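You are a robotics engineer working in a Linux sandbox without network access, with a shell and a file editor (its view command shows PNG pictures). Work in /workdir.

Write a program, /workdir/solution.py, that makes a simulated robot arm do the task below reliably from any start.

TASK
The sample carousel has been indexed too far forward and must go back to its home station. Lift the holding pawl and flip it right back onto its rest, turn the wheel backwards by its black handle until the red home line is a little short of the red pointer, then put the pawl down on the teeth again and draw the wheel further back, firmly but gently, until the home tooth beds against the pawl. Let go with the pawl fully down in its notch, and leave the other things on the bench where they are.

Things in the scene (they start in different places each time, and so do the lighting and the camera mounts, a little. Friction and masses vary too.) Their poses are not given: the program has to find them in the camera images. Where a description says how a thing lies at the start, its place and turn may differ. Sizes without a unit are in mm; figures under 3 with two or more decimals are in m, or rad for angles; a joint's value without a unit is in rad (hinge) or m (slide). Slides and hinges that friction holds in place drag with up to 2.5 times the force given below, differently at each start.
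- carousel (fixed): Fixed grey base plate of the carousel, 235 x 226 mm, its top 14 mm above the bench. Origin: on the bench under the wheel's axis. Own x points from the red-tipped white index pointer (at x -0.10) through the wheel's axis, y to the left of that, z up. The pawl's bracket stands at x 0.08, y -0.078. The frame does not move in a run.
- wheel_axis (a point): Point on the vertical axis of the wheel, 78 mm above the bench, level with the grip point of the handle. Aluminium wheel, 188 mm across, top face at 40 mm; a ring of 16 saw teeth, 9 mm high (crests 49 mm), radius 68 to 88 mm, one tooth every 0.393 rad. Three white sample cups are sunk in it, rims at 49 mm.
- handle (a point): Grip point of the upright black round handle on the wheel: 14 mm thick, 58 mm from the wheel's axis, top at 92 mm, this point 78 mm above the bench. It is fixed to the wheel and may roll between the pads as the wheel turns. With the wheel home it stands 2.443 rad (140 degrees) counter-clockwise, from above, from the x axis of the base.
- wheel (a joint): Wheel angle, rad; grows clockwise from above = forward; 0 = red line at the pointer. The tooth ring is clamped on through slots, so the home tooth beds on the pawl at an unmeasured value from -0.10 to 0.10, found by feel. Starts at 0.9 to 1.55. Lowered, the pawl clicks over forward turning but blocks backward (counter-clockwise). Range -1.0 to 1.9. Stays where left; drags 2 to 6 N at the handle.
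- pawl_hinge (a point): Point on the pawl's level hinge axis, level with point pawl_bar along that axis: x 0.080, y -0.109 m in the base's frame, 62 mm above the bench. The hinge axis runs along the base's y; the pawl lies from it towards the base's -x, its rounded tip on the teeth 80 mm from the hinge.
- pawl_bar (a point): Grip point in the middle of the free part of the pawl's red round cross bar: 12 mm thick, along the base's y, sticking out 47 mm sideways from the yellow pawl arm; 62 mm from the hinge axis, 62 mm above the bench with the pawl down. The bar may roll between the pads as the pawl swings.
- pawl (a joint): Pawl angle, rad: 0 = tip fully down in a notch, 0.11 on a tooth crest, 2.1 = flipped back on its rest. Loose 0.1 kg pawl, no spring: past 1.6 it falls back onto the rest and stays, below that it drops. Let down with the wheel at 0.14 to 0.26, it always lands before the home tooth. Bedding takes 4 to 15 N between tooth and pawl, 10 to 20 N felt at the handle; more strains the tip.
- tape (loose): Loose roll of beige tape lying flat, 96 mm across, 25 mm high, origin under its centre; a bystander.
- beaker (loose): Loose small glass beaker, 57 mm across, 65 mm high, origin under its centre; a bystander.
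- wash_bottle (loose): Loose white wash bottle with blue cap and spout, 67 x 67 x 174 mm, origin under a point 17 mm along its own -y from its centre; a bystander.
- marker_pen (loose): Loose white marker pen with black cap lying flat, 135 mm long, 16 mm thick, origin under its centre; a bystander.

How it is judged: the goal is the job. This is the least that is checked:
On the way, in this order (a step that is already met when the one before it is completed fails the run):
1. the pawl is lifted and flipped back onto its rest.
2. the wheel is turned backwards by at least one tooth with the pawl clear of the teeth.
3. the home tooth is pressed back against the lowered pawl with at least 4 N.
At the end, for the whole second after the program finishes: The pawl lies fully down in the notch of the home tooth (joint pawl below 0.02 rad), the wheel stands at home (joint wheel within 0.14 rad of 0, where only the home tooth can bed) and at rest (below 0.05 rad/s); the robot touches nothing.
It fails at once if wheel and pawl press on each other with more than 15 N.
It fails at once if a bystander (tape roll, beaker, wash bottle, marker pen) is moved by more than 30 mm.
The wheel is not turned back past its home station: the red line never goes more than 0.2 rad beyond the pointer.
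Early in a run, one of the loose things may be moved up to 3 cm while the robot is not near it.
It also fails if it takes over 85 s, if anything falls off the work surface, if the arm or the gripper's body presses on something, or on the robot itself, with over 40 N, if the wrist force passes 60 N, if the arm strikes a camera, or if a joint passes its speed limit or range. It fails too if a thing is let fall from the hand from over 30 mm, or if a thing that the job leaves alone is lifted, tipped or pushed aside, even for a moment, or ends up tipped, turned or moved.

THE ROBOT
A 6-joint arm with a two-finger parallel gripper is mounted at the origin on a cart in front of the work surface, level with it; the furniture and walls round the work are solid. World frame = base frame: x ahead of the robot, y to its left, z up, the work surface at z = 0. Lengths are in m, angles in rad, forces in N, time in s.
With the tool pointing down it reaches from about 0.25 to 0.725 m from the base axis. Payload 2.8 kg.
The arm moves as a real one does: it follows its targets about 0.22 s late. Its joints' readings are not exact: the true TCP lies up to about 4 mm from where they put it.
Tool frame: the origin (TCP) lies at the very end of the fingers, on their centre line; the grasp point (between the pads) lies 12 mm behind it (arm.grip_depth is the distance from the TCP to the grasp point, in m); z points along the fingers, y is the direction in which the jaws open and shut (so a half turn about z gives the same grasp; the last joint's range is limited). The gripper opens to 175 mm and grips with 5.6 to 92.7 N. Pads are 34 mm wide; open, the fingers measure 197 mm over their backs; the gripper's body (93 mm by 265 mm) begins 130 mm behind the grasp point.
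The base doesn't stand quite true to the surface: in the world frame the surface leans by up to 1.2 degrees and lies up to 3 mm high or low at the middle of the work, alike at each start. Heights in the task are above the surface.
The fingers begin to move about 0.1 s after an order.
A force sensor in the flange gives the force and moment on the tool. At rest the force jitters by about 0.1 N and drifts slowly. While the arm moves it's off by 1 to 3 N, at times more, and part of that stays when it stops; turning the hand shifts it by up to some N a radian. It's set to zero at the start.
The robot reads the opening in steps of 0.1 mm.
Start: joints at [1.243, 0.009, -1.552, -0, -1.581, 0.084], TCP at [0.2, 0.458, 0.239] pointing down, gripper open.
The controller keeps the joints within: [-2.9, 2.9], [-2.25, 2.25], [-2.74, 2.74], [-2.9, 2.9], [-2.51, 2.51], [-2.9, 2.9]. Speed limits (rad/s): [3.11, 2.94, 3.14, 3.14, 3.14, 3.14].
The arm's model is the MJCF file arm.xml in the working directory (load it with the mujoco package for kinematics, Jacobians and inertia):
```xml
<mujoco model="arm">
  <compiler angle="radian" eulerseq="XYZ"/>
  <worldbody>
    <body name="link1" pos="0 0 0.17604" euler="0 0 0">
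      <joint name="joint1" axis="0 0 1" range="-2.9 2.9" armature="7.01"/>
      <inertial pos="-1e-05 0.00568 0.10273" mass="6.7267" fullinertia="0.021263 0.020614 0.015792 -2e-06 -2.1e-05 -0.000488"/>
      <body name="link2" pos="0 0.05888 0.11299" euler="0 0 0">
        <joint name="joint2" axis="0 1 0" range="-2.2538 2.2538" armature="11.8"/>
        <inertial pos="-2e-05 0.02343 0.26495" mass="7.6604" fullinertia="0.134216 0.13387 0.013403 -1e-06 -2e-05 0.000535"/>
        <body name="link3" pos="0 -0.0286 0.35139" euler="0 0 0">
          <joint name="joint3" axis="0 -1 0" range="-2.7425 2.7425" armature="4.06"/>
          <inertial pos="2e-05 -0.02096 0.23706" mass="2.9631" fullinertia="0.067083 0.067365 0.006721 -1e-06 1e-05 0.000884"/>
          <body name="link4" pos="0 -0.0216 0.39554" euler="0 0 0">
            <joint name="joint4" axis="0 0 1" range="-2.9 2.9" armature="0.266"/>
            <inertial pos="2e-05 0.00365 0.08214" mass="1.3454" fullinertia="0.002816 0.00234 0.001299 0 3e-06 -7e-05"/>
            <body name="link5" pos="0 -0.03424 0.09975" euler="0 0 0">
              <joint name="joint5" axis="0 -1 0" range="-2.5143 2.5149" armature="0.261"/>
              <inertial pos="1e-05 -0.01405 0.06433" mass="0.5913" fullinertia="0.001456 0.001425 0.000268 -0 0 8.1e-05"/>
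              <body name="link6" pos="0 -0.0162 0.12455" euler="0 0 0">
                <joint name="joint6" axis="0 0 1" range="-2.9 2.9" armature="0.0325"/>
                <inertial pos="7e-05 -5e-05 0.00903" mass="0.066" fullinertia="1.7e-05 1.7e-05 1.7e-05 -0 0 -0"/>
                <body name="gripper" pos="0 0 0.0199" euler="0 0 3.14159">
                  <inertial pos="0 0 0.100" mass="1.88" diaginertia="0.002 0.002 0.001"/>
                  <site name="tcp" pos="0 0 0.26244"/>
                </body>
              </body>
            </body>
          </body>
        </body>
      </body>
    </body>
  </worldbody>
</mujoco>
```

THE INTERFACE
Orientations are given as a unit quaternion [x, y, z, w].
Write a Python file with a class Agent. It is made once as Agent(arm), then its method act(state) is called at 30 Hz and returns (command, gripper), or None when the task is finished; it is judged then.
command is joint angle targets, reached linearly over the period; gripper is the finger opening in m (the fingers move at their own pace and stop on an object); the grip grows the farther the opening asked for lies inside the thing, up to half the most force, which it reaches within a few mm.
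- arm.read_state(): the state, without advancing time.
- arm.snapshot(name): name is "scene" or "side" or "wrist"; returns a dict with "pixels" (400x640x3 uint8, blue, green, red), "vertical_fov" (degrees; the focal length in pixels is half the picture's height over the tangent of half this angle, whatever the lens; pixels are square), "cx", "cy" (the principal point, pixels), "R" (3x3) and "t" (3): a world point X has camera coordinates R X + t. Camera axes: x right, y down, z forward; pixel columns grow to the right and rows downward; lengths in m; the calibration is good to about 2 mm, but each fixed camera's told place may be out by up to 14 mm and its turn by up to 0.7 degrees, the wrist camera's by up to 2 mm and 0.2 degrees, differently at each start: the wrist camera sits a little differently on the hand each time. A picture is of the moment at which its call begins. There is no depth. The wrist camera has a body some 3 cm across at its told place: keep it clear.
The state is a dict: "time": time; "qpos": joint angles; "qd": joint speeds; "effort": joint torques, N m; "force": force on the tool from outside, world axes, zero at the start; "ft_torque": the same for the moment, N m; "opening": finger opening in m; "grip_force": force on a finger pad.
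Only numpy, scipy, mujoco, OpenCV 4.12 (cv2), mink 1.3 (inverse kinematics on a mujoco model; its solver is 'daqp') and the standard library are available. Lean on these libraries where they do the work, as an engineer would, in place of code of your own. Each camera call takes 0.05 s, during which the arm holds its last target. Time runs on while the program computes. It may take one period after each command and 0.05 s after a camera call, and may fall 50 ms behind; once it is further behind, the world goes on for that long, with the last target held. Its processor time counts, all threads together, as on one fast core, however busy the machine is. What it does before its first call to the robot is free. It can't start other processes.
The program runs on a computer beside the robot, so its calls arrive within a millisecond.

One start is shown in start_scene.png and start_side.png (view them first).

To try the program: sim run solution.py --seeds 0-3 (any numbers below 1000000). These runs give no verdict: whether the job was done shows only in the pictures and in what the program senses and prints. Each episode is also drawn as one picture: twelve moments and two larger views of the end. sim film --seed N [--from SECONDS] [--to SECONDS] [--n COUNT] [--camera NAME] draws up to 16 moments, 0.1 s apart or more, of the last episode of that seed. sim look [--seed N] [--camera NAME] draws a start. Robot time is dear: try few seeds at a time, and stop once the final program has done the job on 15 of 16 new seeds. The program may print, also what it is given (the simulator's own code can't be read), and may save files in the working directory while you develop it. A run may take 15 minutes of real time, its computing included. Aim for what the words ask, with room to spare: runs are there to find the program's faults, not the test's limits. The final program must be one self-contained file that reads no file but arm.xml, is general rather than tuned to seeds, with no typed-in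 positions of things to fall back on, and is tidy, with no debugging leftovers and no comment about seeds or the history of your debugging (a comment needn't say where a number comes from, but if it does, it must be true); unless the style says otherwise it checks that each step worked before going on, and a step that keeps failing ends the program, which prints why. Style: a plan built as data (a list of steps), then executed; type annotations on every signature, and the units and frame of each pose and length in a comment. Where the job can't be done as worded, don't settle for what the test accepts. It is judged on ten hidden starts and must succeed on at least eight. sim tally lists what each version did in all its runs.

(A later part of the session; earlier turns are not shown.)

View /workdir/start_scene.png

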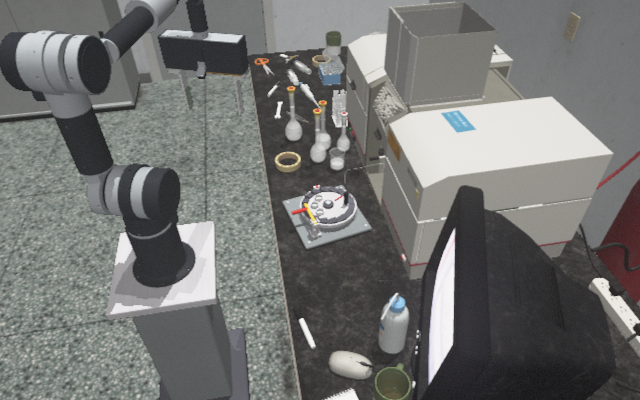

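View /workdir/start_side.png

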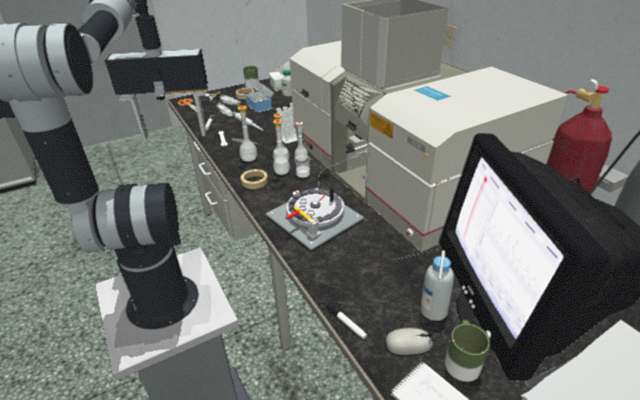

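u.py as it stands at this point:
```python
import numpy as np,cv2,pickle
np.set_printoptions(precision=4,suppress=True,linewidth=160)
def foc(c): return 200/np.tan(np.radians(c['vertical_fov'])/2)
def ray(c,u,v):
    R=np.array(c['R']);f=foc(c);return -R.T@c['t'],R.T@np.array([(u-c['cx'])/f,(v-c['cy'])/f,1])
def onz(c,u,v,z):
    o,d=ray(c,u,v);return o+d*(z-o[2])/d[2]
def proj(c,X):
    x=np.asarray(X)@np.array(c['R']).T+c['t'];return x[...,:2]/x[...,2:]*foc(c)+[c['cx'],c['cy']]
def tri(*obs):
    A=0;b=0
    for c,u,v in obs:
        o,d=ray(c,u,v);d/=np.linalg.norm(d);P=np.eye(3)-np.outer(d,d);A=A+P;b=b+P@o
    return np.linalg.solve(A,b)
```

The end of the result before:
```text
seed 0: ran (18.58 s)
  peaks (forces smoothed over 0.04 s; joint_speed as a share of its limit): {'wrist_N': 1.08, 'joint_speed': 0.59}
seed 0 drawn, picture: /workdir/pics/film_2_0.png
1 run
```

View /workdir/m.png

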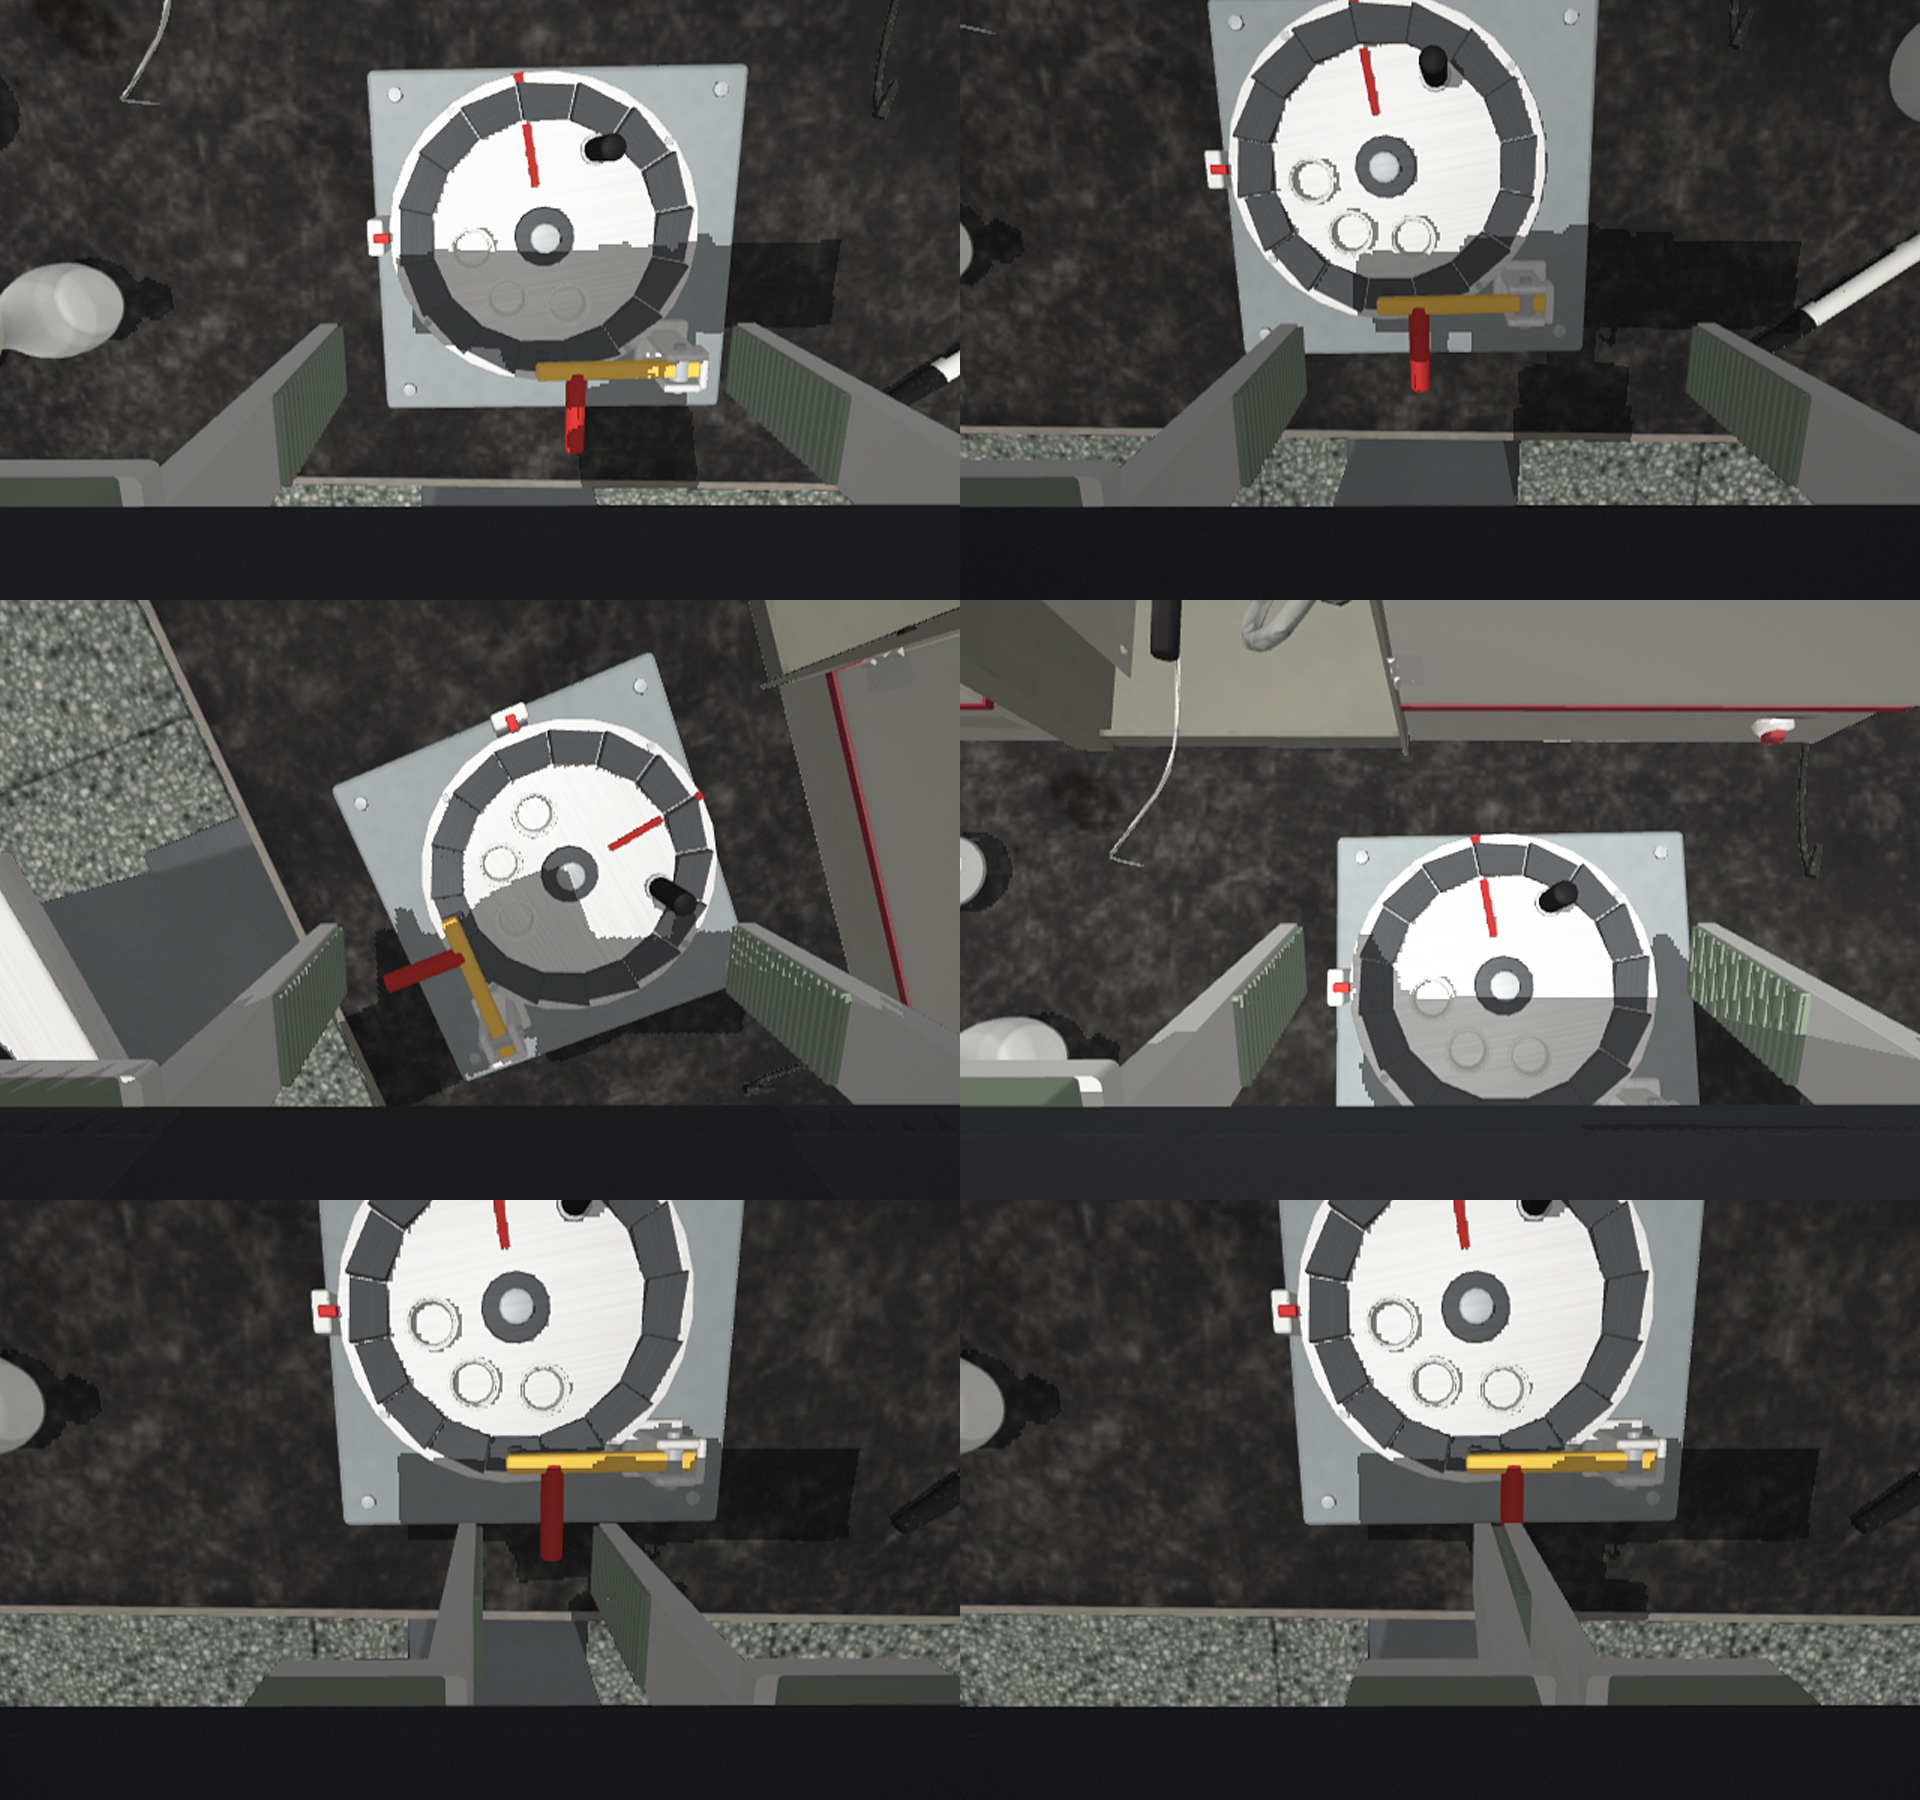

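```bash
cd /workdir; cat > a1.py <<'E'
from u import *
import mujoco
V,L=pickle.load(open('d/p1.pkl','rb'))
def red(im):
    b,g,r=cv2.split(im.astype(np.float32));return ((r-np.maximum(g,b))/(r+15)>.42)&(g<b+.2*r)
guess={'ptr':onz(V[0][0],254,159,.048),'line':onz(V[0][0],354,103,.04),'bar':onz(V[0][0],383,276,.062),'dot':onz(V[0][0],346,51,.04)}
for n,g in guess.items():
    obs=[]
    for c,st in V[:4]:
        k,lab,s,cen=cv2.connectedComponentsWithStats(red(c['pixels']).astype(np.uint8))
        d=np.linalg.norm(cen-proj(c,g),axis=1);i=d.argmin()
        if d[i]<12: obs.append((c,*cen[i]));print(s[i,4],end=' ')
    X=tri(*obs);print(n,X,[ (proj(o[0],X)-o[1:]).round(1) for o in obs])
obs=[];g=onz(V[0][0],363,157,.045)
for c,st in V[:6]:
    im=cv2.cvtColor(c['pixels'],cv2.COLOR_BGR2GRAY);p=proj(c,g)
    for k in cv2.findContours((im<105).astype(np.uint8),cv2.RETR_LIST,cv2.CHAIN_APPROX_NONE)[0]:
        if len(k)>80 and len(k)<200:
            e=cv2.fitEllipse(k)
            if np.linalg.norm(e[0]-p)<10: obs.append((c,*e[0]));print(e, np.mean(e[1])/foc(c)*(c['R']@g+c['t'])[2])
X=tri(*obs);print('hub',X,[ (proj(o[0],X)-o[1:]).round(1) for o in obs])
f=lambda i,u,v:(V[i][0],(u%960+.5)/1.5-.5,(v%600+.5)/1.5-.5)
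print('corners',tri(f(0,368,71),f(3,652,653),f(4,1338,834)),tri(f(0,388,407),f(3,333,787),f(5,345,1523)),tri(f(0,718,403),f(1,1581,349),f(3,468,1080),f(5,716,1519)),tri(f(0,747,64),f(4,1682,832)))
print('handle top',tri(f(0,612,146),f(1,1433,59),f(3,683,903),f(4,1563,893)))
print('inst',onz(*f(4,1500,742),0),onz(*f(4,1500,708),.06),onz(*f(4,1405,752),0))
m=mujoco.MjModel.from_xml_path('arm.xml');D=mujoco.MjData(m)
def fk(q):
    D.qpos[:]=q;mujoco.mj_kinematics(m,D);return D.site_xpos[0].copy(),D.site_xmat[0].reshape(3,3).copy()
for c,st in V:
    p,R=fk(st['qpos']);print(R.T@(-np.array(c['R']).T@c['t']-p),st['force'],st['ft_torque'])
for st,q,t in L[60:170:4]+L[385:420:3]: print(round(st['time'],2),fk(q)[0],(fk(st['qpos'])[0]-fk(q)[0])*1e3,st['force'],st['opening'],round(t,4))
E
python a1.py; python -c "import matplotlib; print('mpl')"
```

View /workdir/pics/film_2_0.png

```text
65 73 70 72 ptr [0.5324 0.1058 0.0471] [array([0.4, 0.1]), array([0. , 0.4]), array([ 0.6, -0.6]), array([-0.5, -0.9])]
218 242 250 178 line [0.5812 0.0169 0.0447] [array([ 0.3, -0. ]), array([-0. ,  0.5]), array([ 0.9, -0.8]), array([-0.6, -0.8])]
658 719 760 671 bar [ 0.4282 -0.0109  0.0687] [array([ 0.4, -0.3]), array([-0.1,  0.5]), array([ 0.9, -0.3]), array([-0.6, -0.9])]
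39 5 22 28 dot [0.6233 0.0246 0.0444] [array([0.2, 0.5]), array([-0.1, -0.1]), array([ 0.7, -1.9]), array([-1.4, -0.1])]
((358.55792236328125, 154.6969451904297), (29.043447494506836, 30.681089401245117), 125.97901916503906) 0.027038479869183896
((362.30120849609375, 157.1273956298828), (38.04542541503906, 38.76853942871094), 43.58203887939453) 0.034775202120448094
((283.7068176269531, 110.5099868774414), (39.429500579833984, 40.33020782470703), 137.28598022460938) 0.03510497055120999
((442.73052978515625, 111.40199279785156), (38.34971237182617, 41.95439910888672), 53.316246032714844) 0.03532580040222054
((378.9123840332031, 182.2217254638672), (35.688995361328125, 36.983036041259766), 56.67366027832031) 0.034394122460356
((343.3485107421875, 71.09579467773438), (44.4985237121582, 46.65583801269531), 6.3444647789001465) 0.03568803858317945
hub [0.5343 0.0088 0.0467] [array([3.4, 1.8]), array([-0.3, -0.6]), array([-0.4,  0.3]), array([-0.1, -0.9]), array([-0.2, -1.8]), array([-0.9, -0. ])]
corners [0.6307 0.1142 0.0218] [0.4102 0.1112 0.0178] [ 0.4144 -0.1182  0.0212] [ 0.6355 -0.1168  0.0154]
handle top [ 0.5841 -0.0198  0.0925]
inst [0.7054 0.0039 0.    ] [0.7022 0.0099 0.06  ] [0.6979 0.0722 0.    ]
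[ 0.0836 -0.024  -0.2411] [ 7.8824 -8.3471 -0.0891] [-0.2751 -0.294  -0.0917]
[ 0.0836 -0.024  -0.2411] [ 8.0535 -7.628  -0.473 ] [-0.2696 -0.2955 -0.0895]
[ 0.0836 -0.024  -0.2411] [ 8.162  -8.5122 -0.0946] [-0.295  -0.2995 -0.0846]
[ 0.0836 -0.024  -0.2411] [-0.7013  0.4552 -0.6928] [ 0.016   0.0141 -0.0053]
[ 0.0836 -0.0241 -0.2411] [ 8.38   -8.1714  3.9783] [-0.218   0.3836 -0.2016]
[ 0.0836 -0.024  -0.2411] [ 8.6633 -8.1675 -0.1608] [-0.2903 -0.308  -0.1087]
[ 0.0836 -0.024  -0.2411] [ 8.4433 -8.5932  0.2169] [-0.279  -0.2893 -0.1078]
2.0 [0.457  0.0506 0.259 ] [-27.1311  42.9506  -1.491 ] [ 8.0996 -7.119   0.085 ] 0.175001 0.0
2.13 [0.4648 0.0382 0.2596] [-20.0031  30.1972  -0.9773] [ 8.2159 -7.2819  0.347 ] 0.175001 0.0
2.27 [0.4688 0.0319 0.2599] [-13.03    18.0835  -0.4961] [ 8.0544 -7.9028  0.6247] 0.175001 0.0
2.4 [0.47   0.0301 0.26  ] [-6.5989  8.7405 -0.0562] [ 8.5926 -8.0567 -0.7063] 0.175001 0.0
2.53 [0.47 0.03 0.26] [-2.5581  3.3982 -0.0761] [ 7.426  -8.46    0.2546] 0.175001 0.0
2.67 [0.47 0.03 0.26] [-0.9296  1.4394 -0.0251] [ 8.5543 -8.0041 -0.2367] 0.175001 0.0
2.8 [0.47 0.03 0.26] [-0.3323  0.8044  0.081 ] [ 8.742 -8.055 -0.433] 0.175001 0.0
2.93 [0.47 0.03 0.26] [-0.0853  0.4901  0.0804] [ 8.671  -8.0611 -0.3458] 0.175001 0.0
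3.07 [0.47 0.03 0.26] [0.0124 0.2763 0.0362] [ 8.5756 -7.9655 -0.2456] 0.175001 0.0
3.2 [0.47   0.03   0.2599] [0.0337 0.1706 0.1588] [ 8.5579 -8.2223 -0.2507] 0.175001 0.0009
3.33 [0.4706 0.0297 0.2566] [-0.4941  0.3698  3.4022] [ 8.6844 -7.9355 -0.3339] 0.175001 0.001
3.47 [0.4722 0.0289 0.2468] [-2.137   1.019  13.0247] [ 8.4657 -7.6218  0.1558] 0.175001 0.0005
3.6 [0.475  0.0275 0.2301] [-3.5808  2.0175 24.5801] [ 7.7649 -8.0449 -0.1361] 0.175001 0.0006
3.73 [0.4786 0.0257 0.2086] [-5.3038  2.8296 33.5519] [ 8.3929 -7.9377  0.3004] 0.175001 0.0017
3.87 [0.4824 0.0238 0.1857] [-6.2461  3.2808 38.6898] [ 8.7382 -7.911  -0.0776] 0.175001 0.0
4.0 [0.4858 0.0221 0.1652] [-6.3118  3.2271 38.195 ] [ 7.316  -7.24   -0.1422] 0.175001 0.0009
4.13 [0.4883 0.0208 0.1501] [-5.4943  2.6503 31.8184] [  8.7819 -10.3731  -0.2307] 0.175001 0.0
4.27 [0.4897 0.0202 0.1421] [-3.9479  1.7378 21.2766] [ 8.7817 -8.8772 -0.4879] 0.175001 0.0
4.4 [0.49 0.02 0.14] [-2.0889  0.8422 10.3942] [ 7.6769 -7.9279 -0.706 ] 0.175001 0.0
4.53 [0.49 0.02 0.14] [-0.8049  0.3178  3.7404] [ 8.5404 -7.8492 -0.678 ] 0.175001 0.0
4.67 [0.49 0.02 0.14] [-0.0984  0.1813  1.4921] [ 8.0978 -8.6495 -0.5276] 0.175001 0.0
4.8 [0.49 0.02 0.14] [0.135  0.1413 0.7655] [ 8.3296 -8.0078 -0.2229] 0.175001 0.0
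4.93 [0.49 0.02 0.14] [0.114  0.1123 0.3819] [ 8.3482 -7.7957 -0.1176] 0.175001 0.0
5.07 [0.49 0.02 0.14] [0.0716 0.0745 0.1834] [ 8.0885 -8.3107 -0.2055] 0.175001 0.0
5.25 [0.4898 0.0197 0.14  ] [0.1892 0.3392 0.0618] [ 7.8178 -8.7357 -0.0532] 0.175001 0.0
5.38 [0.4883 0.017  0.14  ] [ 1.6715  2.9745 -0.0483] [ 8.464  -7.8545  0.3575] 0.175001 0.0
5.52 [0.4844 0.0102 0.14  ] [ 4.5355  8.5206 -1.0882] [ 8.1872 -8.4331  0.4802] 0.175001 0.0
5.65 [ 0.4784 -0.0004  0.14  ] [ 7.936  15.0211 -1.9359] [ 8.0652 -7.4486  0.0543] 0.175001 0.0015
13.03 [0.55 0.02 0.13] [-0.1083 -0.5723 -0.1692] [ 8.3159 -8.3649  3.8173] 0.175001 0.0
13.13 [0.55 0.02 0.13] [-0.0443 -0.2841 -0.0565] [ 8.0948 -8.1646  4.137 ] 0.175001 0.0
13.28 [0.5498 0.02   0.13  ] [ 0.1369 -0.0558  0.0112] [ 8.0801 -8.6908  3.7616] 0.175001 0.0009
13.38 [0.5478 0.0197 0.1297] [2.2039 0.3264 0.3309] [ 8.2557 -8.3628  3.3947] 0.17208199999999998 0.001
13.48 [0.5419 0.0188 0.1288] [8.0253 1.2252 1.2792] [ 7.8309 -8.1227  3.5452] 0.15150999999999998 0.0
13.58 [0.5318 0.0172 0.1272] [16.7786  2.5299  2.4397] [ 9.0332 -8.3106  3.8044] 0.126768 0.0003
13.68 [0.5176 0.015  0.125 ] [24.2385  4.1287  2.4282] [ 9.1037 -7.6308  3.2301] 0.10160899999999999 0.0012
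13.78 [0.5005 0.0124 0.1224] [32.2339  6.0759  3.51  ] [ 8.5813 -7.7142  3.7383] 0.07631099999999999 0.0
13.88 [0.4819 0.0095 0.1195] [39.0621  6.7827  5.0428] [ 8.0778 -8.4542  2.3983] 0.054765999999999995 0.0
13.98 [0.4636 0.0067 0.1167] [42.4337  7.0746  6.1215] [ 8.1608 -7.9618  4.0578] 0.050595999999999995 0.0
14.08 [0.4473 0.0042 0.1142] [42.1953  6.8454  6.9968] [ 8.392  -7.5214  3.9117] 0.050039999999999994 0.0
14.18 [0.4344 0.0022 0.1122] [38.0015  6.0721  6.5843] [ 8.2262 -7.7568  2.0563] 0.050039999999999994 0.0
Traceback (most recent call last):
  File "<string>", line 1, in <module>
    import matplotlib; print('mpl')
    ^^^^^^^^^^^^^^^^^
ModuleNotFoundError: No module named 'matplotlib'
```

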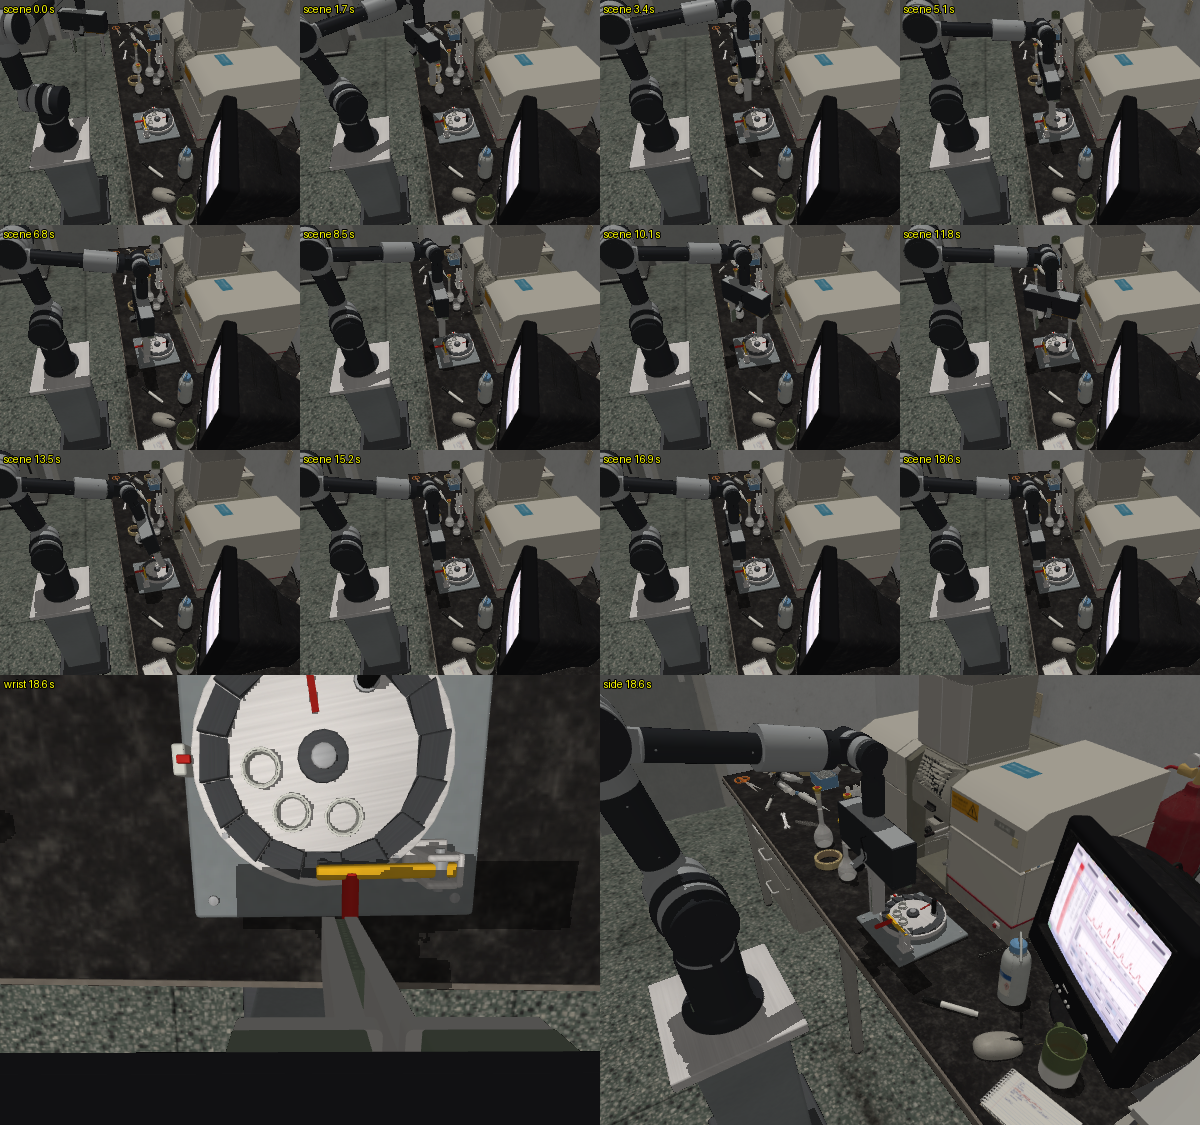

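```bash
cd /workdir; cat > solution.py <<'E'
"""Bring the sample carousel back to its home station and bed it on the pawl.

Units are m, rad, N and s unless a comment says otherwise. Frames:
  world  the robot's base frame, z up.
  base   the carousel's frame: origin on the bench under the wheel's axis,
         x from the pointer through that axis, z up.
  tool   origin at the TCP, z along the fingers, y along the jaws' travel.
The job is the list PLAN at the end of this file; Agent executes it.
"""
from collections.abc import Callable, Generator
from typing import Any, NamedTuple

import cv2
import mink
import mujoco
import numpy as np
from scipy.ndimage import map_coordinates
from scipy.optimize import least_squares
from scipy.spatial.transform import Rotation

Array = np.ndarray
Motion = Generator[None, None, Any]  # yields once a control period

PERIOD = 1 / 30                      # s
TIME_LIMIT = 82.0                    # s, leaves time to let go
UP = np.array([0.0, 0.0, 1.0])       # unit vector, world and base

# The carousel.
HUB = np.array([0.0, 0.0, 0.042])            # m, base: middle of the dark hub disc
POINTER = np.array([-0.097, 0.0, 0.042])     # m, base: middle of the pointer's red tip
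HINGE = np.array([0.080, -0.109, 0.062])     # m, base: on the pawl's axis, level with the bar
HUB_RADIUS = 0.0175                  # m
FACE_HEIGHT = 0.040                  # m, base z of the wheel's face and its red line
LINE_RADIUS = 0.048                  # m, wheel axis to the middle of the red line
TOOTH_RADIUS = 0.078                 # m, wheel axis to the teeth and to the pawl's arm
HANDLE_RADIUS = 0.058                # m, wheel axis to the handle
HANDLE_HEIGHT = 0.078                # m, base z of the handle's grip point
HANDLE_HOME = 2.443                  # rad, counter-clockwise from base x
HANDLE_WIDTH = 0.014                 # m
BAR_RADIUS = 0.062                   # m, pawl axis to the bar
BAR_WIDTH = 0.012                    # m
PAWL_CREST = 0.11                    # rad, pawl on a tooth's crest
PAWL_REST = 2.1                      # rad, pawl on its rest
WHEEL_SHORT = 0.205                  # rad, wheel angle at which the pawl is let down
WHEEL_HOME_SPAN = 0.14               # rad, the home tooth beds within this of 0

# The hand.
TRAVEL_HEIGHT = 0.28                 # m, world z of the grasp point: above the glassware
HOVER_HEIGHT = 0.165                 # m, base z of the grasp point: above the raised pawl
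VIEW_BACK = 0.055                    # m, world -x from the wheel's axis, for pictures
VIEW_ASIDE = 0.05                    # m, world y: half the baseline of a stereo pair
WIDE_OPEN = 0.175                    # m, opening that keeps the fingers out of the picture
AJAR = 0.040                         # m, opening with which to reach for the bar or handle
BAR_GRIP_SHIFT = np.array([0.0, -0.003, -0.002])  # m, base: off the bracket, a little deep
HANDLE_LEAN = 0.40                   # rad, keeps the camera off the instrument behind
HANDLE_YAW_SHARE = 0.7               # share of the wheel's turn that the hand turns with it
GRIP_FORCE = 10.0                    # N, light, so that bar and handle can roll
YIELD_RATE = 0.0002                  # m/s per N by which the hand gives way
FORCE_LIMIT = 30.0                   # N, more than this on the hand stops a step
BED_SPEED = 0.002                    # m/s at the handle, while nothing resists
BED_FORCE = 10.5                     # N at the handle on top of the drag: 8 N on the tooth


class StepFailed(Exception):
    """A step did not do what it should; the message says why."""


def require(condition: bool, complaint: str) -> None:
    if not condition:
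        raise StepFailed(complaint)


def wrap(angle: float) -> float:
    return (angle + np.pi) % (2 * np.pi) - np.pi


def heading(angle: float | Array) -> Array:
    """Level unit vectors at `angle` (rad) counter-clockwise from x."""
    return np.stack([np.cos(angle), np.sin(angle), np.zeros_like(angle)], axis=-1)


def bearing(vector: Array) -> float:
    """Angle (rad) of a vector counter-clockwise from x, seen from above."""
    return float(np.arctan2(vector[1], vector[0]))


def ease(duration: float) -> Array:
    """A smooth rise from 0 to 1, one value a period, over `duration` (s)."""
    count = max(round(duration / PERIOD), 1)
    return 0.5 - 0.5 * np.cos(np.pi * np.arange(1, count + 1) / count)


# ---------------------------------------------------------------- geometry
# A hand pose is [x, y, z, yaw, lean]: the grasp point (m, world), the bearing of
# tool x (rad, world), and how far the wrist leans back about tool y (rad).

def bar_point(pawl: float | Array) -> Array:
    """Middle of the pawl's bar (m, base) at a pawl angle (rad)."""
    return HINGE + BAR_RADIUS * np.stack(
        [-np.cos(pawl), np.zeros_like(pawl), np.sin(pawl)], axis=-1)


class Carousel(NamedTuple):
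    origin: Array  # m, world
    yaw: float     # rad, bearing of base x in the world

    def to_world(self, points: Array) -> Array:
        """Points (m) from the base frame to the world."""
        return self.origin + points @ Rotation.from_euler("z", self.yaw).as_matrix().T

    def bar_pose(self, pawl: float) -> Array:
        """Hand pose that holds the bar at a pawl angle (rad)."""
        point = self.to_world(bar_point(pawl) + BAR_GRIP_SHIFT)
        return np.r_[point, wrap(self.yaw + np.pi / 2), 0.0]

    def handle_pose(self, wheel: float) -> Array:
        """Hand pose that holds the handle at a wheel angle (rad).

        The pads face roughly along the handle's path. Leaning back and turning
        less than the wheel keeps the wide hand from reaching out past the plate.
        """
        angle = HANDLE_HOME - wheel
        point = self.to_world(HANDLE_RADIUS * heading(angle) + HANDLE_HEIGHT * UP)
        return np.r_[point, HANDLE_YAW_SHARE * wrap(self.yaw + angle), HANDLE_LEAN]

    def view_pose(self, aside: float) -> Array:
        """Hand pose for a wrist picture, `aside` (m, world y) of the wheel's axis."""
        return np.r_[self.origin + [-VIEW_BACK, aside, HOVER_HEIGHT], 0.0, 0.0]

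    def above(self, pose: Array) -> Array:
        """The hand pose at hover height straight above a hand pose."""
        return np.r_[pose[:2], self.origin[2] + HOVER_HEIGHT, pose[3:]]


# ---------------------------------------------------------------- vision

class Picture:
    """A camera picture with its calibration and its colour masks."""

    def __init__(self, shot: dict[str, Any]) -> None:
        pixels = np.asarray(shot["pixels"], np.float32)
        self.rotation = np.asarray(shot["R"])                   # world to camera
        self.centre = -self.rotation.T @ np.asarray(shot["t"])  # m, world
        self.focal = len(pixels) / 2 / np.tan(np.radians(shot["vertical_fov"]) / 2)  # px
        self.principal = np.array([shot["cx"], shot["cy"]])     # px
        blue, green, red = cv2.split(pixels)
        level = red + 15
        self.red = ((red - green > 0.4 * level) & (abs(green - blue) < 0.2 * level)).astype(np.uint8)
        self.yellow = ((green - blue > 0.3 * level) & (red > green)).astype(np.uint8)
        self.log_grey = np.log(cv2.cvtColor(pixels, cv2.COLOR_BGR2GRAY) + 10)

    def project(self, points: Array) -> Array:
        """Pixels (column, row) of points (m, world)."""
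        local = (points - self.centre) @ self.rotation.T
        return self.principal + self.focal * local[..., :2] / local[..., 2:]

    def on_plane(self, pixels: Array, height: float) -> Array:
        """Points (m, world) that N pixels show on the plane at world z `height` (m)."""
        rays = np.c_[(pixels - self.principal) / self.focal, np.ones(len(pixels))] @ self.rotation
        return self.centre + rays * (height - self.centre[2]) / rays[:, 2:]

    def sample(self, layer: Array, points: Array) -> Array:
        """Values of one of this picture's layers at points (m, world)."""
        pixels = self.project(points)
        return map_coordinates(layer, [pixels[..., 1], pixels[..., 0]], float, order=1)

    def red_patches(self, height: float, least: int) -> list[Array]:
        """Red patches of `least` px or more, as points (m, world) at z `height` (m)."""
        count, labels, stats, _ = cv2.connectedComponentsWithStats(self.red)
        rows, columns = np.nonzero(labels)
        points = self.on_plane(np.c_[columns, rows], height)
        return [points[labels[rows, columns] == label] for label in range(1, count)
                if stats[label, cv2.CC_STAT_AREA] >= least]


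def match_carousel(picture: Picture) -> tuple[float, Carousel | None]:
    """Best rough pose of the carousel with its pawl down, and its score from 0 to 1.

    Every red patch within reach is tried as the bar, at every yaw, and scored on
    the red bar, the yellow arm and the bright face inside the dark teeth.
    """
    bar = bar_point(0.0)  # m, base, as are the model points below
    along = np.linspace(-1, 1, 9)[:, None]
    spokes = heading(np.linspace(-0.6, 4.2, 24))
    model = [bar + along * [0.0, 0.018, 0.0],
             [0.032, -TOOTH_RADIUS, HINGE[2]] + along * [0.026, 0.0, 0.0],
             0.052 * spokes + FACE_HEIGHT * UP,
             TOOTH_RADIUS * spokes + 0.045 * UP]
    yaws = np.radians(np.arange(-180.0, 180.0))
    turns = Rotation.from_euler("z", yaws[:, None]).as_matrix()
    red, yellow, face, teeth = [(part - bar) @ turns.transpose(0, 2, 1) for part in model]
    best_score, best = 0.0, None
    for patch in picture.red_patches(bar[2], least=12):
        middle = patch.mean(axis=0)  # m, world
        if not 0.25 < np.hypot(*middle[:2]) < 0.75:
            continue
        contrast = (picture.sample(picture.log_grey, middle + face)
                    - picture.sample(picture.log_grey, middle + teeth))
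        scores = (picture.sample(picture.red, middle + red).mean(axis=1)
                  * picture.sample(picture.yellow, middle + yellow).mean(axis=1)
                  * (contrast > 0.35).mean(axis=1))
        if scores.max() > best_score:
            best_score = float(scores.max())
            yaw = bearing(heading(yaws[scores > 0.85 * best_score]).mean(axis=0))
            best = Carousel(Carousel(middle, yaw).to_world(-bar), yaw)
    return best_score, best


def find_carousel(pictures: list[Picture]) -> Carousel:
    """Rough pose of the carousel from whichever picture shows it best."""
    score, carousel = max(map(match_carousel, pictures), key=lambda match: match[0])
    require(score > 0.2, "no carousel in the picture")
    return carousel


def find_red(picture: Picture, guess: Array, name: str) -> Array:
    """Middle of the red patch near `guess`, at its height (both m, world)."""
    middles = [patch.mean(axis=0) for patch in picture.red_patches(guess[2], least=20)]
    near = [middle for middle in middles if np.linalg.norm(middle - guess) < 0.02]
    require(bool(near), f"the {name} is not where it should be")
    return min(near, key=lambda middle: np.linalg.norm(middle - guess))


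def find_hub(picture: Picture, guess: Array) -> Array:
    """Middle of the dark hub near `guess`, at its height (both m, world)."""
    spokes = heading(np.linspace(0, 2 * np.pi, 72, endpoint=False))
    radii = HUB_RADIUS + np.linspace(-0.008, 0.008, 65)  # m
    middle = guess
    for _ in range(2):
        profiles = picture.sample(picture.log_grey, middle + spokes[:, None] * radii[:, None])
        rise = profiles[:, 6:] - profiles[:, :-6]
        edge = (middle + spokes * radii[3 + rise.argmax(axis=1), None])[:, :2]
        fit = least_squares(lambda x: np.linalg.norm(edge - x[:2], axis=1) - x[2],
                            np.r_[middle[:2], HUB_RADIUS], loss="soft_l1", f_scale=0.0003)
        middle = np.r_[fit.x[:2], guess[2]]
    require(np.median(abs(fit.fun)) < 0.001, "the wheel's hub is not to be seen")
    return middle


def find_wheel_angle(picture: Picture, carousel: Carousel) -> float:
    """Wheel angle (rad) from the direction of the red home line."""
    axis = carousel.to_world(FACE_HEIGHT * UP)  # m, world
    for patch in sorted(picture.red_patches(axis[2], least=50), key=len, reverse=True):
        outward = patch.mean(axis=0) - axis
        variances, directions = np.linalg.eigh(np.cov(patch[:, :2].T))
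        width, length = np.sqrt(12 * abs(variances))  # m
        along = directions[:, 1] * np.sign(directions[:, 1] @ outward[:2])
        if (abs(np.linalg.norm(outward) - LINE_RADIUS) < 0.015 and width < 0.008
                and length > 0.018 and abs(wrap(bearing(along) - bearing(outward))) < 0.15):
            return wrap(carousel.yaw + np.pi - bearing(along))
    raise StepFailed("the red home line is not to be seen")


def triangulate(pictures: list[Picture], sightings: list[Array]) -> Array:
    """Where the lines from each camera through its sighting meet (all m, world)."""
    matrix, vector = np.zeros((3, 3)), np.zeros(3)
    for picture, sighting in zip(pictures, sightings):
        ray = sighting - picture.centre
        across = np.eye(3) - np.outer(ray, ray) / (ray @ ray)
        matrix += across
        vector += across @ sighting
    return np.linalg.solve(matrix, vector)


def locate_red(pictures: list[Picture], guess: Array, name: str) -> Array:
    """Stereo position of the red patch near `guess` (both m, world)."""
    return triangulate(pictures, [find_red(picture, guess, name) for picture in pictures])


def refine_carousel(pictures: list[Picture], rough: Carousel) -> Carousel:
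    """Exact pose of the carousel from a stereo pair of wrist pictures."""
    hub = triangulate(pictures, [find_hub(picture, rough.to_world(HUB)) for picture in pictures])
    pointer = locate_red(pictures, rough.to_world(POINTER), "pointer")
    carousel = Carousel(hub - HUB, bearing(hub - pointer))
    misfit = pointer - carousel.to_world(POINTER)  # m, world
    require(np.linalg.norm(misfit) < 0.008, "hub and pointer do not fit the carousel")
    return Carousel(carousel.origin + misfit[2] / 2 * UP, carousel.yaw)


def find_lowered_pawl_angle(pictures: list[Picture], carousel: Carousel) -> float:
    """Angle (rad) of the pawl lying on the teeth, from the stereo height of its bar."""
    down = carousel.to_world(bar_point(0.0))  # m, world
    return float(locate_red(pictures, down, "pawl's bar")[2] - down[2]) / BAR_RADIUS


# ---------------------------------------------------------------- robot

class Robot:
    """Hand-pose control of the arm, with a tared force sensor."""

    def __init__(self, arm: Any) -> None:
        self.arm = arm
        model = mujoco.MjModel.from_xml_path("arm.xml")
        self.target = mink.Configuration(model)
        self.actual = mink.Configuration(model)
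        self.task = mink.FrameTask("tcp", "site", position_cost=1.0, orientation_cost=1.0)
        self.tool_bias = np.zeros((3, 2))   # columns N and N m, tool axes
        self.world_bias = np.zeros((3, 2))  # columns N and N m, world axes
        self.tares: list[tuple[Array, Array]] = []  # tool rotation and reading, hand free
        self.sense(arm.read_state())
        self.target.update(self.state["qpos"])
        self.pose = np.r_[self.point, bearing(self.rotation[:, 0]), 0.0]  # hand pose ordered
        self.opening = float(self.state["opening"])                       # m, ordered

    def sense(self, state: dict[str, Any]) -> None:
        self.state = state
        self.actual.update(state["qpos"])
        tcp = self.actual.data.site("tcp")
        self.rotation = tcp.xmat.reshape(3, 3).copy()                      # tool to world
        self.point = tcp.xpos + self.arm.grip_depth * self.rotation[:, 2]  # m, world
        self.reading = np.c_[state["force"], state["ft_torque"]]
        wrench = self.reading - self.rotation @ self.tool_bias - self.world_bias
        self.force, self.torque = wrench.T  # N and N m at the flange, world axes

    def moment_about(self, point: Array) -> Array:
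        """Moment on the hand (N m, world axes) about a point (m, world)."""
        return self.torque + np.cross(self.actual.data.body("gripper").xpos - point, self.force)

    def picture(self, camera: str = "wrist") -> Picture:
        return Picture(self.arm.snapshot(camera))

    def order(self, pose: Array) -> None:
        """Make a hand pose close to the last one the arm's target."""
        self.pose = pose
        rotation = Rotation.from_euler("ZYX", [pose[3], -pose[4], np.pi]).as_matrix()
        tcp = pose[:3] + self.arm.grip_depth * rotation[:, 2]  # m, world
        self.task.set_target(
            mink.SE3.from_rotation_and_translation(mink.SO3.from_matrix(rotation), tcp))
        for _ in range(2):
            step = mink.solve_ik(self.target, [self.task], 1.0, "daqp", damping=1e-6)
            self.target.integrate_inplace(step, 1.0)

    def tick(self, pose: Array, limit: float = FORCE_LIMIT) -> Motion:
        """Order a hand pose for one period; fail on a force above `limit` (N)."""
        self.order(pose)
        yield
        felt = np.linalg.norm(self.force)
        require(felt < limit, f"the hand met {felt:.0f} N")

    def wait(self, duration: float) -> Motion:
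        for _ in range(round(duration / PERIOD)):
            yield

    def move(self, pose: Array, speed: float = 0.25, limit: float = FORCE_LIMIT) -> Motion:
        """Go straight to a hand pose at less than `speed` (m/s) on average."""
        start, change = self.pose, pose - self.pose
        duration = 0.3 + max(np.linalg.norm(change[:3]) / speed, abs(change[3:]).max() / 0.8)
        for share in ease(duration):
            yield from self.tick(start + share * change, limit)

    def settle(self) -> Motion:
        """With the hand free: let the arm come to rest, and tare the force sensor.

        Part of the sensor's bias turns with the hand; it is fitted to all tares so far.
        """
        yield from self.wait(0.45)
        readings = []
        for _ in range(6):
            yield
            readings.append(self.reading)
        self.tares.append((self.rotation, np.mean(readings, axis=0)))
        rotations, means = (np.array(column) for column in zip(*self.tares))
        design = (rotations - rotations.mean(axis=0)).reshape(-1, 3)
        shifts = (means - means.mean(axis=0)).reshape(-1, 2)
        self.tool_bias = np.linalg.solve(design.T @ design + 0.01 * np.eye(3), design.T @ shifts)
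        self.world_bias = means[-1] - self.rotation @ self.tool_bias
        self.sense(self.state)

    def give(self, direction: Array) -> Array:
        """Change of hand pose that gives way for one period along a world direction."""
        unit = direction / np.linalg.norm(direction)
        return np.r_[unit * (self.force @ unit) * YIELD_RATE * PERIOD, 0.0, 0.0]

    def holds(self, width: float) -> bool:
        """Whether the pads press on something about `width` (m) thick."""
        return self.state["grip_force"] > 2.0 and abs(self.state["opening"] - width) < 0.003

    def grip(self, width: float) -> Motion:
        """Close lightly on a fixed thing `width` (m) thick, centring the hand by feel."""
        self.opening = width + 0.007
        yield from self.wait(0.2)
        steady = 0
        for _ in range(round(4.0 / PERIOD)):
            shortfall = np.clip(1 - self.state["grip_force"] / GRIP_FORCE, -1.0, 1.0)
            rate = 0.008 if self.opening > width else 0.002  # m/s
            self.opening -= rate * shortfall * PERIOD
            yield from self.tick(self.pose + self.give(self.rotation[:, 1]))
            centred = abs(self.force @ self.rotation[:, 1]) < 3.0
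            steady = steady + 1 if centred and abs(shortfall) < 0.3 else 0
            if steady >= 4:
                break
        require(self.holds(width), "the fingers closed on nothing, or on the wrong thing")

    def crank(self, poses: Callable[[float], Array], pivot: Array, angles: Array,
              width: float) -> Motion:
        """Carry a held thing `width` (m) thick round `pivot` (m, world), giving way radially.

        `poses` gives the hand pose at a joint angle; `angles` (rad) are one a period.
        """
        for before, after in zip(angles, angles[1:]):
            advance = poses(after) - poses(before)
            yield from self.tick(self.pose + advance + self.give(self.point - pivot))
            require(self.state["opening"] > width - 0.003, "the grip was lost")

    def release(self) -> Motion:
        self.opening = max(self.opening, AJAR)
        yield from self.wait(0.4)
E
sed -i 's/self.point = tcp.xpos + self.arm/self.point = tcp.xpos - self.arm/' solution.py
cat > a2.py <<'E'
from u import *
import solution as S,time
V,L=pickle.load(open('d/p1.pkl','rb'));d,_=pickle.load(open('d/p0.pkl','rb'))
for n in d:
    t=time.time();print(n,S.match_carousel(S.Picture(d[n])),time.time()-t)
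for i in [*range(1,7),*range(8,32)]:
    s,c=S.match_carousel(S.Picture({**d['scene'],'pixels':cv2.imread(f'pics/look_{i}.png')}));print(i-1 if i<7 else i-2,round(s,2),c.origin,round(np.degrees(c.yaw)+90))
P=[S.Picture(v[0]) for v in V]
for p in P: print(S.match_carousel(p))
r=S.find_carousel(P[:1])
for pr in [(1,2),(0,1),(0,2),(1,3)]:
    t=time.time();q=[P[i] for i in pr];c=S.refine_carousel(q,r);print(c,S.find_lowered_pawl_angle(q,c),time.time()-t)
c=S.refine_carousel(P[1:3],r)
print([S.find_wheel_angle(p,c) for p in P])
E
python a2.py
```

```text
scene (0.8118311013596231, Carousel(origin=array([0.5369, 0.0253, 0.    ]), yaw=-1.5969762655748116)) 0.014697074890136719
side (0.6245613763311139, Carousel(origin=array([ 0.5314,  0.0041, -0.    ]), yaw=-1.6057029118347832)) 0.008495807647705078
wrist (0.0, None) 0.006228446960449219
0 0.81 [0.5369 0.0253 0.    ] -2
1 0.84 [0.5241 0.089  0.    ] -2
2 0.6 [0.519  0.0731 0.    ] 18
3 0.89 [ 0.5263 -0.0409  0.    ] -11
4 0.87 [0.5324 0.1174 0.    ] -4
5 0.63 [0.4909 0.1505 0.    ] 15
6 0.79 [ 0.5072 -0.0339  0.    ] -4
7 0.78 [ 0.503  -0.0216  0.    ] 2
8 0.56 [0.4845 0.1396 0.    ] 16
9 0.88 [ 0.5186 -0.0253  0.    ] 17
10 0.91 [0.5217 0.0063 0.    ] -8
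11 0.54 [0.5379 0.0208 0.    ] 2
12 0.82 [0.5383 0.1489 0.    ] -10
13 0.99 [0.5389 0.0132 0.    ] -8
14 0.67 [ 0.4779 -0.054   0.    ] 20
15 0.59 [0.5112 0.2049 0.    ] 16
16 0.48 [0.5276 0.0241 0.    ] 7
17 0.66 [ 0.5332 -0.0787  0.    ] 2
18 0.78 [ 0.5437 -0.0031  0.    ] -2
19 0.36 [0.5254 0.1614 0.    ] 13
20 0.95 [0.4935 0.08   0.    ] 20
21 0.42 [ 0.518  -0.0334  0.    ] 4
22 0.88 [ 0.5298 -0.0359  0.    ] -8
23 0.79 [0.5458 0.0974 0.    ] -5
24 0.62 [ 0.4964 -0.0443  0.    ] 7
25 0.75 [ 0.5066 -0.0833  0.    ] 8
26 0.81 [0.5416 0.0196 0.    ] -2
27 0.59 [0.5195 0.026  0.    ] 7
28 0.9 [0.494  0.1839 0.    ] -14
29 0.66 [0.5155 0.003  0.    ] 8
(0.9583333333333334, Carousel(origin=array([ 0.5334,  0.0081, -0.    ]), yaw=-1.5533430342749532))
(0.9583333333333334, Carousel(origin=array([ 0.5351,  0.0082, -0.    ]), yaw=-1.562069680534925))
(1.0, Carousel(origin=array([ 0.534,  0.008, -0.   ]), yaw=-1.5446163880149817))
(1.0, Carousel(origin=array([ 0.5353,  0.0059, -0.    ]), yaw=-1.5533430342749532))
(0.0, None)
(0.9914834348359894, Carousel(origin=array([ 0.5356,  0.0081, -0.    ]), yaw=-1.5511590344487978))
(0.13442820359707283, Carousel(origin=array([ 0.5437, -0.043 ,  0.    ]), yaw=-2.0187470839376864))
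Carousel(origin=array([0.5338, 0.0085, 0.0042]), yaw=-1.554367712523382) 0.005758861692506524 0.027886629104614258
Carousel(origin=array([0.5341, 0.0085, 0.0051]), yaw=-1.5549831914389711) 0.018804918148718073 0.018951416015625
Carousel(origin=array([0.5334, 0.0083, 0.0035]), yaw=-1.5564176531690948) 0.02696270758019381 0.01752305030822754
Carousel(origin=array([0.5341, 0.008 , 0.0079]), yaw=-1.5541775812435485) 0.015638689409251852 0.020244359970092773
[1.411612493455328, 1.4112738296529042, 1.413649627704439, 1.415878042441114, 1.4117654488994464, 1.4030677074812683, 1.4029004096782618]
```

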